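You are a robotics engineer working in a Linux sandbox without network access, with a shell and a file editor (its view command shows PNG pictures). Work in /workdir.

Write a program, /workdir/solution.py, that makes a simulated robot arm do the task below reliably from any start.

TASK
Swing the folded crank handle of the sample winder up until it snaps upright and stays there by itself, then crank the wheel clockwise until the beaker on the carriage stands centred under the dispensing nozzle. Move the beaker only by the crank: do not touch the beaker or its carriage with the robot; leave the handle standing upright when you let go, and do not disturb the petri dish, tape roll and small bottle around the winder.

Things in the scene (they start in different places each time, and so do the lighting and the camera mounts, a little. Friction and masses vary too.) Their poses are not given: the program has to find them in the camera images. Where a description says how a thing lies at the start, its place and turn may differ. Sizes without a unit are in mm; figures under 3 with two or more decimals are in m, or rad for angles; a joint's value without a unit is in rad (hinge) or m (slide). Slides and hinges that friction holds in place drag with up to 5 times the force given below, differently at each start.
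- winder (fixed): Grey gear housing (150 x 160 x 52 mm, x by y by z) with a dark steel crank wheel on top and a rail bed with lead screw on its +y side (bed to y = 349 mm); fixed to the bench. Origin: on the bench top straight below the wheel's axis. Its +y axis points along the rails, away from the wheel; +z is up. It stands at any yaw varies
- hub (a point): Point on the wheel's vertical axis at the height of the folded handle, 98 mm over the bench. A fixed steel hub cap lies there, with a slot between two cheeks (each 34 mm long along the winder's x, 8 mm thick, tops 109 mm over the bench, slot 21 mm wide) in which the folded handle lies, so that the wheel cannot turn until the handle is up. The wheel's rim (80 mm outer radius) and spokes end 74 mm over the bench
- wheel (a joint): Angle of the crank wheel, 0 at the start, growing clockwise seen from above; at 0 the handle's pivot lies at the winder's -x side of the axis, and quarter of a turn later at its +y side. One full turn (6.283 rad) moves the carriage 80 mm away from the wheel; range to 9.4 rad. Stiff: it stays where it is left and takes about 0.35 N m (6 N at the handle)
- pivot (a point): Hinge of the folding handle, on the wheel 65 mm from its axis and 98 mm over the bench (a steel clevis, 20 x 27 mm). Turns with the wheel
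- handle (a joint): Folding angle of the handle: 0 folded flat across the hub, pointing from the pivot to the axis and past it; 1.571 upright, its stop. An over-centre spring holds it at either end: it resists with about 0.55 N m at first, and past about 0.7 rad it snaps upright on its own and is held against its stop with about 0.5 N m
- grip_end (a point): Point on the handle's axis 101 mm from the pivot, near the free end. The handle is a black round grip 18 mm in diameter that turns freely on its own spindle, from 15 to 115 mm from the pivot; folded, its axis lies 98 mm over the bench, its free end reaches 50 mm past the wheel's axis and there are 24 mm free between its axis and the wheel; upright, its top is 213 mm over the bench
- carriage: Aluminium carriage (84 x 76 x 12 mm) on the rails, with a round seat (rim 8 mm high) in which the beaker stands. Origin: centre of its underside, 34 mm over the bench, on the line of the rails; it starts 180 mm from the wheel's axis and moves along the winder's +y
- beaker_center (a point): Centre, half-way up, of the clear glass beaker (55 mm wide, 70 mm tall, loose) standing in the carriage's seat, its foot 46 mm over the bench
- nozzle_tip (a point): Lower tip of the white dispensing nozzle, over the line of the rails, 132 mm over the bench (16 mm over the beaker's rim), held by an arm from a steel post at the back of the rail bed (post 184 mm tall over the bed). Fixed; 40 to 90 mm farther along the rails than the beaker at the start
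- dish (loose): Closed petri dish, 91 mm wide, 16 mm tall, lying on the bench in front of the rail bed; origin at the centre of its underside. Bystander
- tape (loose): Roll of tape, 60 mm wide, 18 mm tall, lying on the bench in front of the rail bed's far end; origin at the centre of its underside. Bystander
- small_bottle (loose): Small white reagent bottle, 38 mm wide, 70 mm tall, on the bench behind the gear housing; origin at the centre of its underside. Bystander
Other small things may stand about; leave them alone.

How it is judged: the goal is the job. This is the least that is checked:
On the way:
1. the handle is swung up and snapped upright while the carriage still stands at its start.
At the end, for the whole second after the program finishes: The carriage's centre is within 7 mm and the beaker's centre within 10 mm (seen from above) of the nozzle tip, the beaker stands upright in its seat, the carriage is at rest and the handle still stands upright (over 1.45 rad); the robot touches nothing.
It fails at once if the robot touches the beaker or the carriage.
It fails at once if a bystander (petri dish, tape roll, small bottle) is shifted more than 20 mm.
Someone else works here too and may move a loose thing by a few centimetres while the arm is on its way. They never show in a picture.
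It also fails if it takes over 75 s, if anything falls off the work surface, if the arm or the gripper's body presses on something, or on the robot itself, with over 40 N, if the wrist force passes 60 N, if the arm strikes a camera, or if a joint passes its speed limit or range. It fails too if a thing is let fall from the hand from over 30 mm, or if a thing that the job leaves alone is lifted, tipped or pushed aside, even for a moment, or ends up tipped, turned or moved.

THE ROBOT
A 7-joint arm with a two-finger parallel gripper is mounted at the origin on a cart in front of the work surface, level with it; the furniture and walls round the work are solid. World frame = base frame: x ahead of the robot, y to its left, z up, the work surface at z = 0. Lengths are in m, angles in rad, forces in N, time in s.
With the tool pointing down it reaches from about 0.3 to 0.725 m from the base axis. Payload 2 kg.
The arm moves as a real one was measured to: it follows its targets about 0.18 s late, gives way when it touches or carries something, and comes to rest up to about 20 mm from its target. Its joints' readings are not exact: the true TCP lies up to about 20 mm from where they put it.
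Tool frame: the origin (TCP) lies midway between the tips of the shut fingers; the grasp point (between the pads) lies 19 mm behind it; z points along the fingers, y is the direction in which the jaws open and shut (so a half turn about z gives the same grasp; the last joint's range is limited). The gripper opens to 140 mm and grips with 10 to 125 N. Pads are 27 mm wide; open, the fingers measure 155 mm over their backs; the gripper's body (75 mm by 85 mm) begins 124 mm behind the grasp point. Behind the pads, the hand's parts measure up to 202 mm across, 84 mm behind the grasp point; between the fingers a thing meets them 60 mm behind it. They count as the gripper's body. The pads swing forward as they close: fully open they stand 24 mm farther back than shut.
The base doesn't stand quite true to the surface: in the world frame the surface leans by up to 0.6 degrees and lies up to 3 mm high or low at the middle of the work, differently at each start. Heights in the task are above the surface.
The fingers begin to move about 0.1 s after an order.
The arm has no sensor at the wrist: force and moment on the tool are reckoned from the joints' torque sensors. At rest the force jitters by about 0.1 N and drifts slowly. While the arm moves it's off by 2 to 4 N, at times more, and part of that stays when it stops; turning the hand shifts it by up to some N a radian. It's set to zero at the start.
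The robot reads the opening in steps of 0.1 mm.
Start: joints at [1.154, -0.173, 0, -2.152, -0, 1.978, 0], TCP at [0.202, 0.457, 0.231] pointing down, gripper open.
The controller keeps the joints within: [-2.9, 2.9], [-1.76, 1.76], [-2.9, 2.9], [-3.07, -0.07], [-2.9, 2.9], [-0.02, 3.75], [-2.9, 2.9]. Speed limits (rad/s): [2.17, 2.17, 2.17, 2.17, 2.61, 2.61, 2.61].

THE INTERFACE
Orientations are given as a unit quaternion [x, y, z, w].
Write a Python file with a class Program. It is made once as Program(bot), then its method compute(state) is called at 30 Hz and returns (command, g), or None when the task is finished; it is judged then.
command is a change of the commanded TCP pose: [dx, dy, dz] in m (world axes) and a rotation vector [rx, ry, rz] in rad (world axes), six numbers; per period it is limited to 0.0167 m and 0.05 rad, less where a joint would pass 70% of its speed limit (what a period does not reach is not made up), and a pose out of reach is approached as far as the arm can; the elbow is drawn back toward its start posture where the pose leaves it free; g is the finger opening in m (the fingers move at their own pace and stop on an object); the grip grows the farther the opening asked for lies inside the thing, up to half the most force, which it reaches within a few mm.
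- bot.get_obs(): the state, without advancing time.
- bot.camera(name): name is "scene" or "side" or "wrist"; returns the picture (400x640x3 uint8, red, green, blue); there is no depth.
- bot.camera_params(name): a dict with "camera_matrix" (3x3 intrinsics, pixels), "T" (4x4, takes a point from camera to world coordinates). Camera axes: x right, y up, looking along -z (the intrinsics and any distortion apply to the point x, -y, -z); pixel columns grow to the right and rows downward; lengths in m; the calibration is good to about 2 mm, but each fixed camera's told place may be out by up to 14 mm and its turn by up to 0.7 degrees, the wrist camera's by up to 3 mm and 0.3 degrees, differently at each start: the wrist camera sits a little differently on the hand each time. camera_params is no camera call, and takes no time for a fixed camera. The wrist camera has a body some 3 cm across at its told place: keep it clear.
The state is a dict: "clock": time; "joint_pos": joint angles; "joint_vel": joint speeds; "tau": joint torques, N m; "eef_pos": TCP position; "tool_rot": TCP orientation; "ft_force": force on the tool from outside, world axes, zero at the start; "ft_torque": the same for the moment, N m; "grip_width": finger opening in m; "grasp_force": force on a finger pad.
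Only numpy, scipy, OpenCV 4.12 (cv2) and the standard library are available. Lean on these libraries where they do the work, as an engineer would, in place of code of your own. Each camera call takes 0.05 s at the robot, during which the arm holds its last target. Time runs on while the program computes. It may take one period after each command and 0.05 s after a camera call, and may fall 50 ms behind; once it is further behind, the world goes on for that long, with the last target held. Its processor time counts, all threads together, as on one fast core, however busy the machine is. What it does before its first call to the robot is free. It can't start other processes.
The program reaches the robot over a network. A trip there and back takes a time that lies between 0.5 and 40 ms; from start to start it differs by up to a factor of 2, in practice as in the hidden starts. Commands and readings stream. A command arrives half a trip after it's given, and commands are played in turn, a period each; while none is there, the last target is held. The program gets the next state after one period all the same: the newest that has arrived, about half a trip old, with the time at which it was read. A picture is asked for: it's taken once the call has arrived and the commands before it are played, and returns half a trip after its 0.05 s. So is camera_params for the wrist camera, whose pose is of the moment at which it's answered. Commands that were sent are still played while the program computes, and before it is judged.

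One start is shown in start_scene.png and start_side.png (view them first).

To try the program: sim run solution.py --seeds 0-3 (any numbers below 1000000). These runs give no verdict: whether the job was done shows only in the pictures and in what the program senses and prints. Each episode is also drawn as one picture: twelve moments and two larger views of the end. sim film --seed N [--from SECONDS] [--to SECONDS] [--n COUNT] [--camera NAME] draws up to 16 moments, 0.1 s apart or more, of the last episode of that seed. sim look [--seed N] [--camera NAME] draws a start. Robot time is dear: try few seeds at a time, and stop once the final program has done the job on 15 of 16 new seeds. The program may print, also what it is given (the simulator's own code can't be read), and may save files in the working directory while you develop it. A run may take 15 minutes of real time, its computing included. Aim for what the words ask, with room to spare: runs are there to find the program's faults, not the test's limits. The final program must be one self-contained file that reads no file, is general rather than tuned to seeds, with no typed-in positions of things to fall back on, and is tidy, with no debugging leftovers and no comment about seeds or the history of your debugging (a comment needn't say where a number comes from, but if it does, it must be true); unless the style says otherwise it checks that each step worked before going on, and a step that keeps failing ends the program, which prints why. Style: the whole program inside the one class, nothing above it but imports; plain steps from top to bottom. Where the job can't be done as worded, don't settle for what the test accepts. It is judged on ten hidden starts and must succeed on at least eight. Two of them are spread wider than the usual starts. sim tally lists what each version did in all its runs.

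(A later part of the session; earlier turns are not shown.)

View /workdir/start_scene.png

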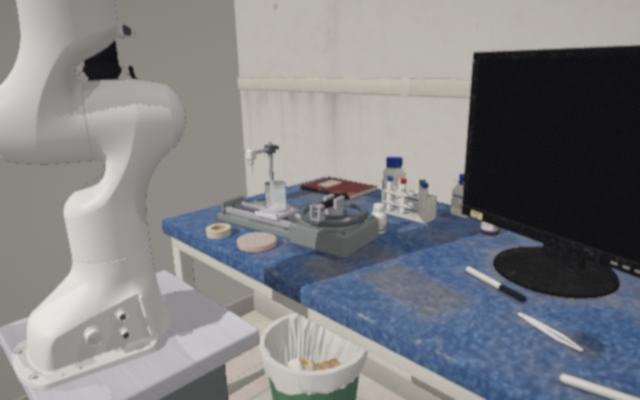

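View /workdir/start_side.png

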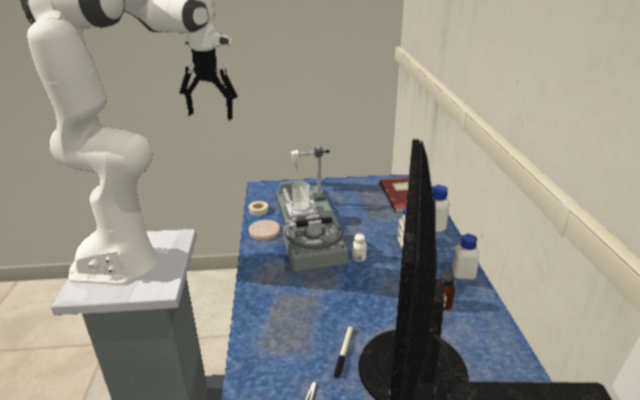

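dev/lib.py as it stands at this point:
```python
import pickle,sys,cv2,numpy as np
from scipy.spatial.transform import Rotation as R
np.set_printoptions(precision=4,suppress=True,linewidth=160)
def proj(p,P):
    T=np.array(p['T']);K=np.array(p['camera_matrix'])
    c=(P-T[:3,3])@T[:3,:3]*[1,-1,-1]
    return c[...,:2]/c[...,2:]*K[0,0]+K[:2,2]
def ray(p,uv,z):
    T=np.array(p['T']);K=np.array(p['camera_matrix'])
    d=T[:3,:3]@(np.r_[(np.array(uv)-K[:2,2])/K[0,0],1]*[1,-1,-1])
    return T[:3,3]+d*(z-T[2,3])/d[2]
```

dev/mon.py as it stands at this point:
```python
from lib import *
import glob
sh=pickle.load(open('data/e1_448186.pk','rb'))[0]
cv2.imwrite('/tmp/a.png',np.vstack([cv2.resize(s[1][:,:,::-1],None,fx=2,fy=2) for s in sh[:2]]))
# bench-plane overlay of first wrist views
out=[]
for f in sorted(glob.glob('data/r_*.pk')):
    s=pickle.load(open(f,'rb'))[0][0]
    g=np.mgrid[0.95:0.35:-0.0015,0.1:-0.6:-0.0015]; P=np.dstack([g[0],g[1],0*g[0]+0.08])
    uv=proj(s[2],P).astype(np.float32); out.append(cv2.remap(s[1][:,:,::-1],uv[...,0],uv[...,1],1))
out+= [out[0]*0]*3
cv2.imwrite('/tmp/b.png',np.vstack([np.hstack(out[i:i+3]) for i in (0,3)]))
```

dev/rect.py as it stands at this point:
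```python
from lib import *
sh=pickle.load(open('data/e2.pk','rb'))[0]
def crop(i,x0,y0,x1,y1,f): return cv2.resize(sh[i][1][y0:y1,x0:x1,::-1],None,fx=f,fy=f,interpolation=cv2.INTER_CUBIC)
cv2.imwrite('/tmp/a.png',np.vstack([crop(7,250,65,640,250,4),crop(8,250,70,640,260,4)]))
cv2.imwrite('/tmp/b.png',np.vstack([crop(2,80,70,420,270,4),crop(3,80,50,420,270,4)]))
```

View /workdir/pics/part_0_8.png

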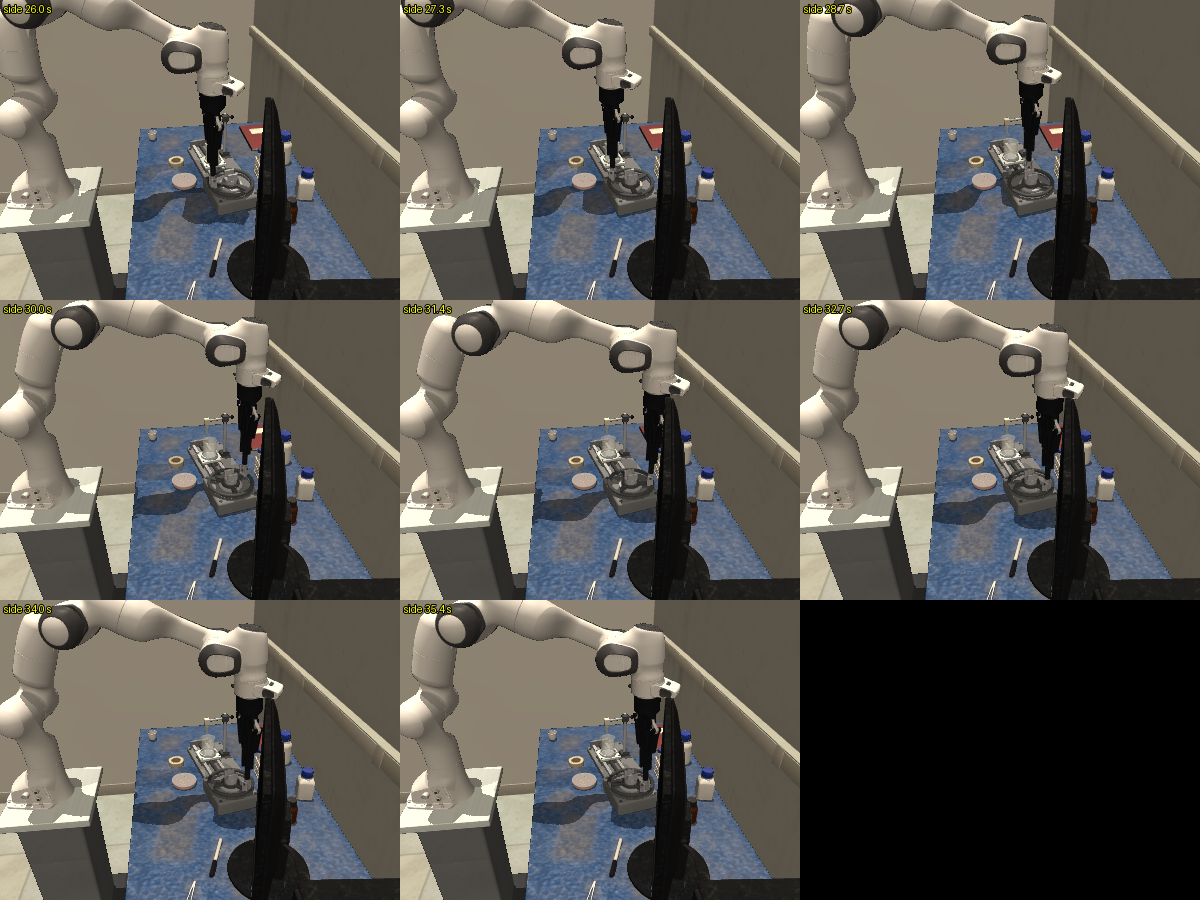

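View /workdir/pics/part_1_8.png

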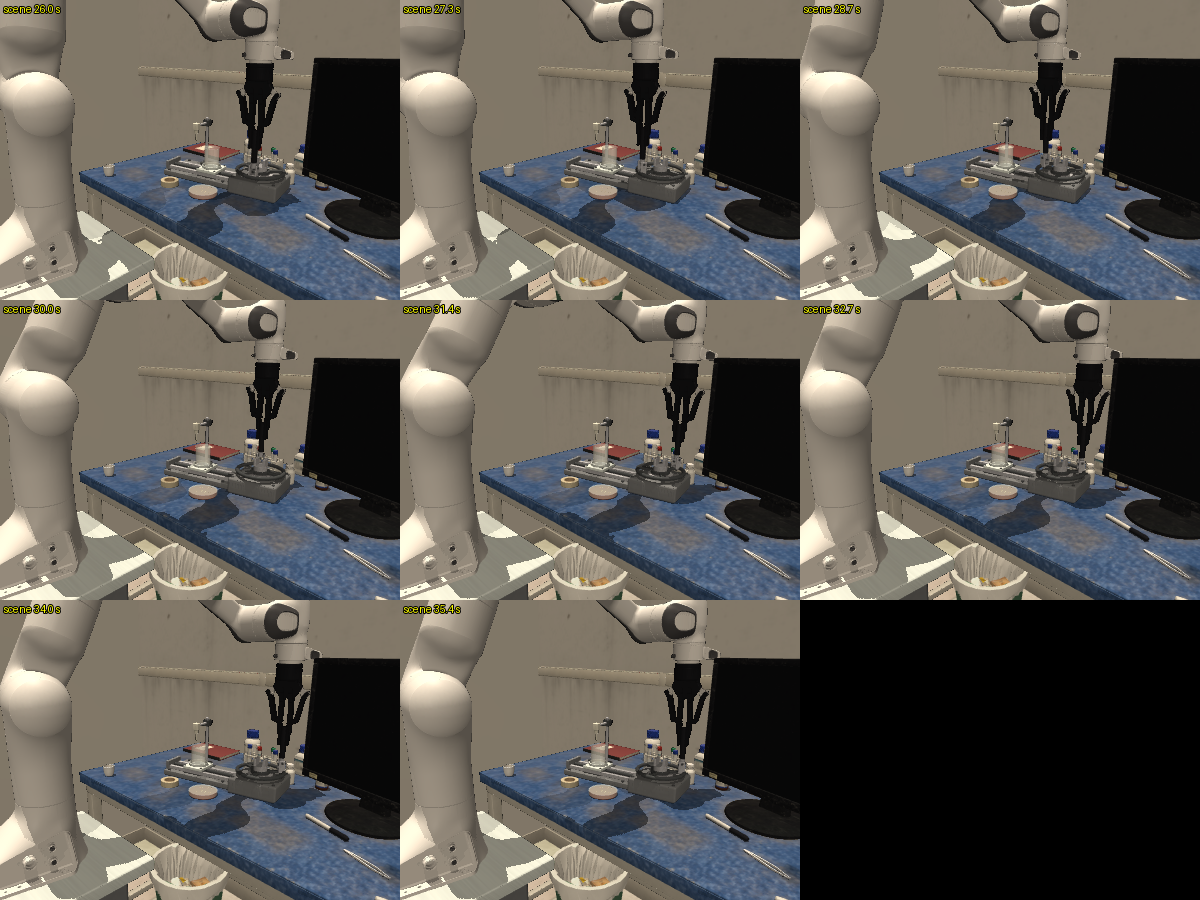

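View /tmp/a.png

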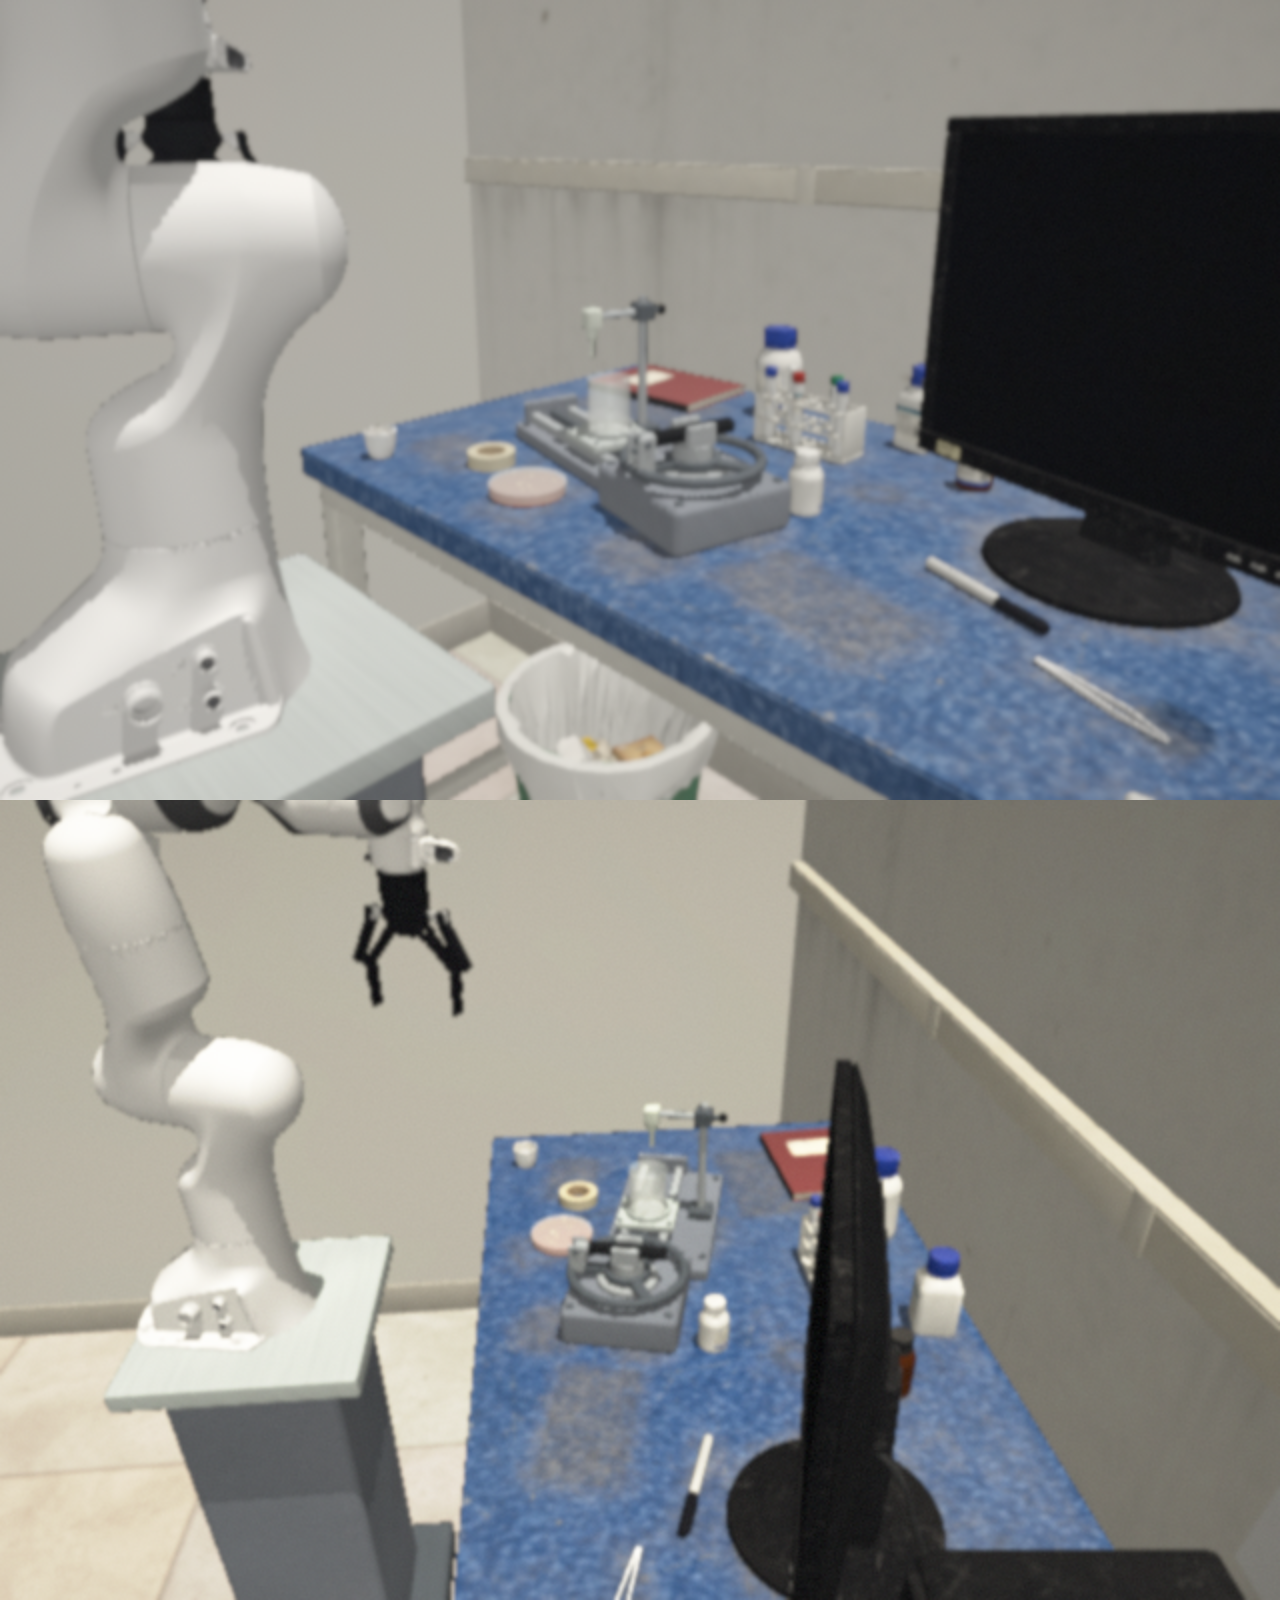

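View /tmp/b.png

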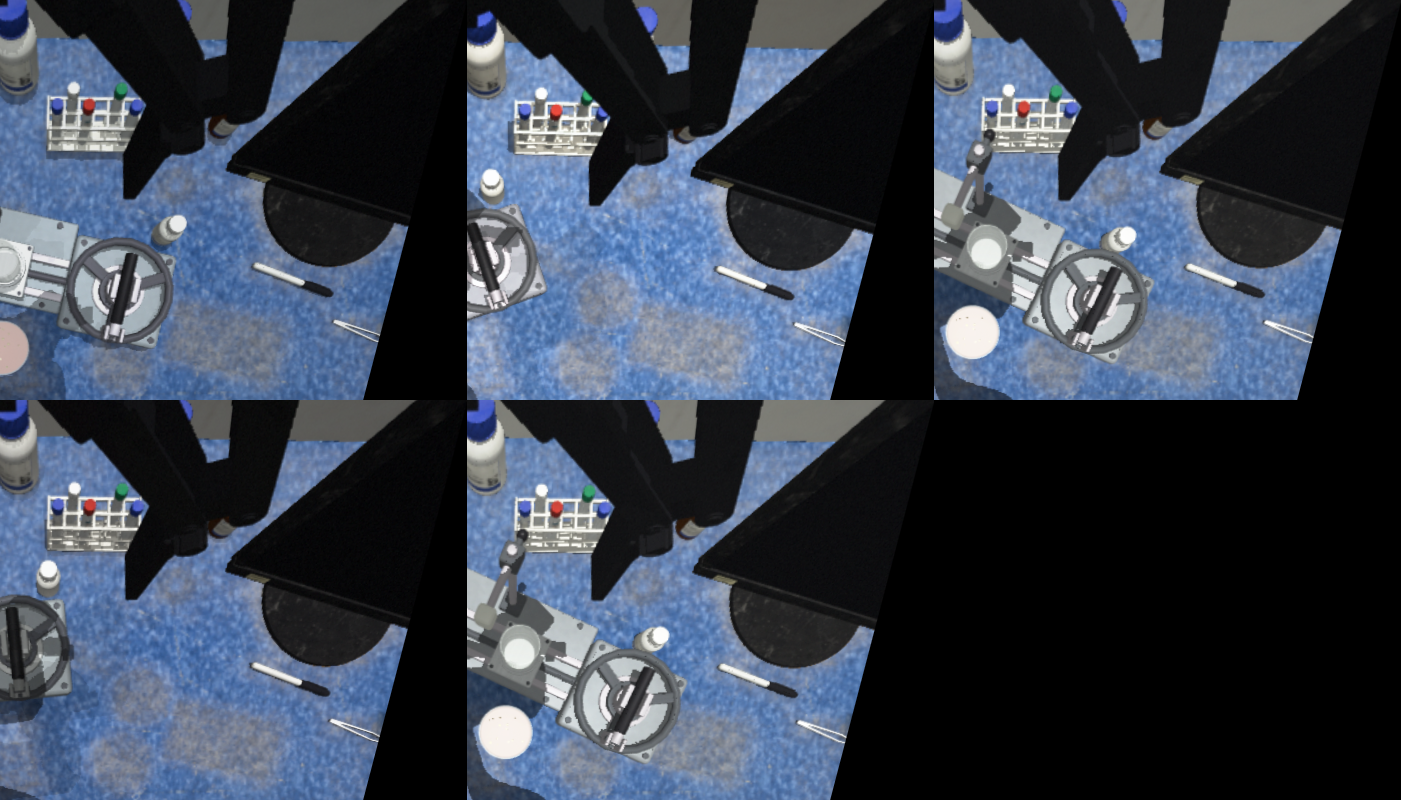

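```bash
cd /workdir; cat > dev/mon2.py <<'E'
from lib import *
from scipy.optimize import least_squares
sh=pickle.load(open('data/e1_448186.pk','rb'))[0]; s2=pickle.load(open('data/e2.pk','rb'))[0]
def tri(o): r=least_squares(lambda P:np.concatenate([proj(p,P)-uv for p,uv in o]),[.7,-.2,.2]); print(r.x,r.fun)
tri([(sh[0][2],(474,59)),(sh[1][2],(419,131))])
tri([(sh[0][2],(459,220.5)),(s2[0][2],(153,249)),(s2[2][2],(96,306))])
print(proj(sh[1][2],np.array([[.7,-.243,.08],[.7,-.243,.42]])))
# lug at the start pose
print(ray(sh[1][2],(228,26),0.229+0.275), ray(sh[0][2],(123,31),0.229+0.275))
tri([(sh[1][2],(226,26)),(sh[0][2],(120,31))])
E
python3 dev/mon2.py; for s in $(seq 20 43); do sim look --seed $s --camera side; done | awk '{print $2}' > /tmp/l.txt; python3 - <<'E'
import cv2,numpy as np
f=open('/tmp/l.txt').read().split()
ims=[cv2.imread(x)[120:320,210:480] for x in f]
cv2.imwrite('/tmp/a.png',np.vstack([np.hstack(ims[i:i+6]) for i in range(0,24,6)]))
E
```

View /tmp/a.png

```text
[ 0.6949 -0.222   0.4088] [ 1.1584  2.0286 -0.6631 -2.1809]
[ 0.6917 -0.2314  0.0859] [ 6.0462 -4.1195  3.9671 -1.4112 -0.5376 -2.089 ]
[[409.679  266.7225]
 [424.593  127.5748]]
[0.3029 0.3303 0.504 ] [0.3777 0.6759 0.504 ]
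[0.2816 0.4643 0.4838] [-1.277  -2.0772  0.8725  1.6127]
```

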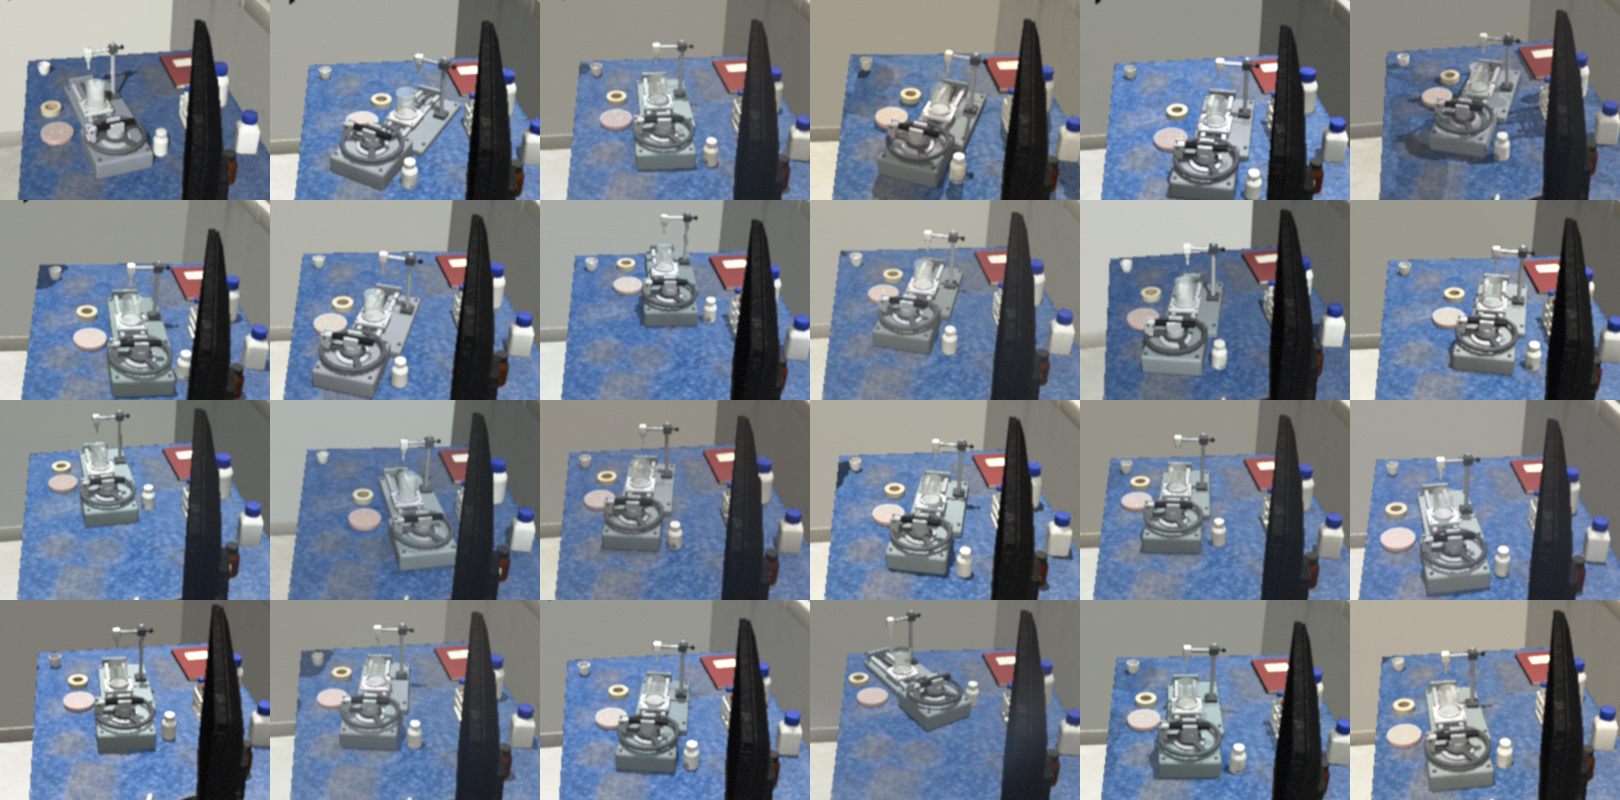

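```bash
cd /workdir; cat > dev/clr.py <<'E'
from lib import *
def spheres(w):
    S=[(0,0,z,.045) for z in np.arange(-.16,-.38,-.02)]
    S+=[(r*.707,r*.707,-.257,.024) for r in (.04,.066)]      # lug (tool y = -world y)
    S+=[(-.084,.022,-.223,.025)]
    k=.064+(.101-.064)*w/.14
    for s in(-1,1):
        S+=[(0,s*(w/2+.003),-z,.016) for z in(.01,.03,.05)]+[(0,s*(k-.018),-.1,.02),(0,s*(k-.025),-.075,.02),(0,s*.05,-.14,.022)]
    return np.array(S)
c=np.array([.692,-.222]); u=np.array([-.27,-.963]); n=np.array([.963,-.27])
def clear(p,rot,w):
    S=spheres(w); P=p+rot.apply(S[:,:3]); a=(P[:,:2]-c)@u; b=(P[:,:2]-c)@n
    d=np.c_[np.maximum(np.maximum(-a,a-.55),0),np.maximum(np.maximum(-b,b-.04),0),np.maximum(P[:,2]-.415,0)]
    return (np.linalg.norm(d,axis=1)-S[:,3]).min()
def hand(h,t): return R.from_euler('z',h)*R.from_euler('y',-t)*R.from_euler('x',np.pi)
hubs=[(.635,-.123),(.66,-.12),(.64,-.15),(.62,-.18),(.6,-.2),(.57,-.23),(.53,-.2),(.5,-.25)]
print(hubs)
for t in (0,.2,.3,.4):
  for h in (.19,-.3,-.6,-.9,-1.2):
    r=hand(h,t)
    print('crank',t,h,[int(1000*min(clear(np.array([x+.065*np.cos(a),y+.065*np.sin(a),.179])+r.apply([0,0,.019]),r,.04) for a in np.arange(0,6.3,.15))) for x,y in hubs])
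for t in (0,.2,.3,.4):
  for h in (.5,0,-.5):
    r=hand(h,t)
    print('fold',t,h,[int(1000*min(clear(np.array([x+.041*np.cos(h),y+.041*np.sin(h),z])+r.apply([0,0,.019]),r,.056) for z in (.098,.15,.2,.3))) for x,y in hubs])
E
python3 dev/clr.py
```

```text
[(0.635, -0.123), (0.66, -0.12), (0.64, -0.15), (0.62, -0.18), (0.6, -0.2), (0.57, -0.23), (0.53, -0.2), (0.5, -0.25)]
crank 0 0.19 [-21, -22, -22, -26, -21, -21, 10, 25]
crank 0 -0.3 [-21, -21, -21, -26, -21, -18, 27, 42]
crank 0 -0.6 [-21, -21, -21, -26, -21, -2, 43, 59]
crank 0 -0.9 [-15, -21, -21, -26, -15, -2, 45, 59]
crank 0 -1.2 [3, -16, -20, -26, -22, -14, 32, 47]
crank 0.2 0.19 [-12, -20, -20, -17, -12, 7, 53, 69]
crank 0.2 -0.3 [3, -12, -13, -4, 8, 29, 75, 91]
crank 0.2 -0.6 [16, 0, -1, 1, 6, 25, 71, 86]
crank 0.2 -0.9 [30, 13, 7, -3, 0, 10, 58, 72]
crank 0.2 -1.2 [30, 25, 3, -10, -12, -4, 43, 56]
crank 0.3 0.19 [-5, -20, -20, -12, 0, 21, 68, 83]
crank 0.3 -0.3 [16, 1, -6, -2, 11, 31, 77, 93]
crank 0.3 -0.6 [22, 11, 0, 2, 5, 24, 71, 86]
crank 0.3 -0.9 [29, 17, 7, -4, 0, 15, 63, 76]
crank 0.3 -1.2 [29, 24, 2, -11, -8, 0, 48, 61]
crank 0.4 0.19 [-1, -17, -18, -13, 0, 20, 67, 82]
crank 0.4 -0.3 [16, 5, -6, -3, 10, 30, 76, 92]
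crank 0.4 -0.6 [21, 10, 0, 1, 4, 23, 70, 85]
crank 0.4 -0.9 [28, 16, 6, -5, -1, 17, 64, 80]
crank 0.4 -1.2 [28, 23, 1, -12, -6, 4, 52, 65]
fold 0 0.5 [45, 54, 20, -9, 0, -4, 42, 57]
fold 0 0 [21, 22, -4, -24, -24, -5, 40, 56]
fold 0 -0.5 [-7, 0, -24, -18, -4, 16, 63, 78]
fold 0.2 0.5 [37, 43, 10, 0, 9, 30, 77, 92]
fold 0.2 0 [29, 21, 4, 6, 19, 40, 87, 102]
fold 0.2 -0.5 [35, 22, 17, 25, 32, 50, 97, 112]
fold 0.3 0.5 [35, 38, 7, 5, 19, 40, 86, 102]
fold 0.3 0 [35, 23, 13, 14, 28, 48, 95, 110]
fold 0.3 -0.5 [44, 36, 21, 29, 32, 49, 96, 111]
fold 0.4 0.5 [33, 33, 7, 9, 23, 44, 90, 106]
fold 0.4 0 [38, 26, 17, 13, 27, 48, 94, 110]
fold 0.4 -0.5 [44, 38, 20, 28, 31, 48, 95, 110]
```

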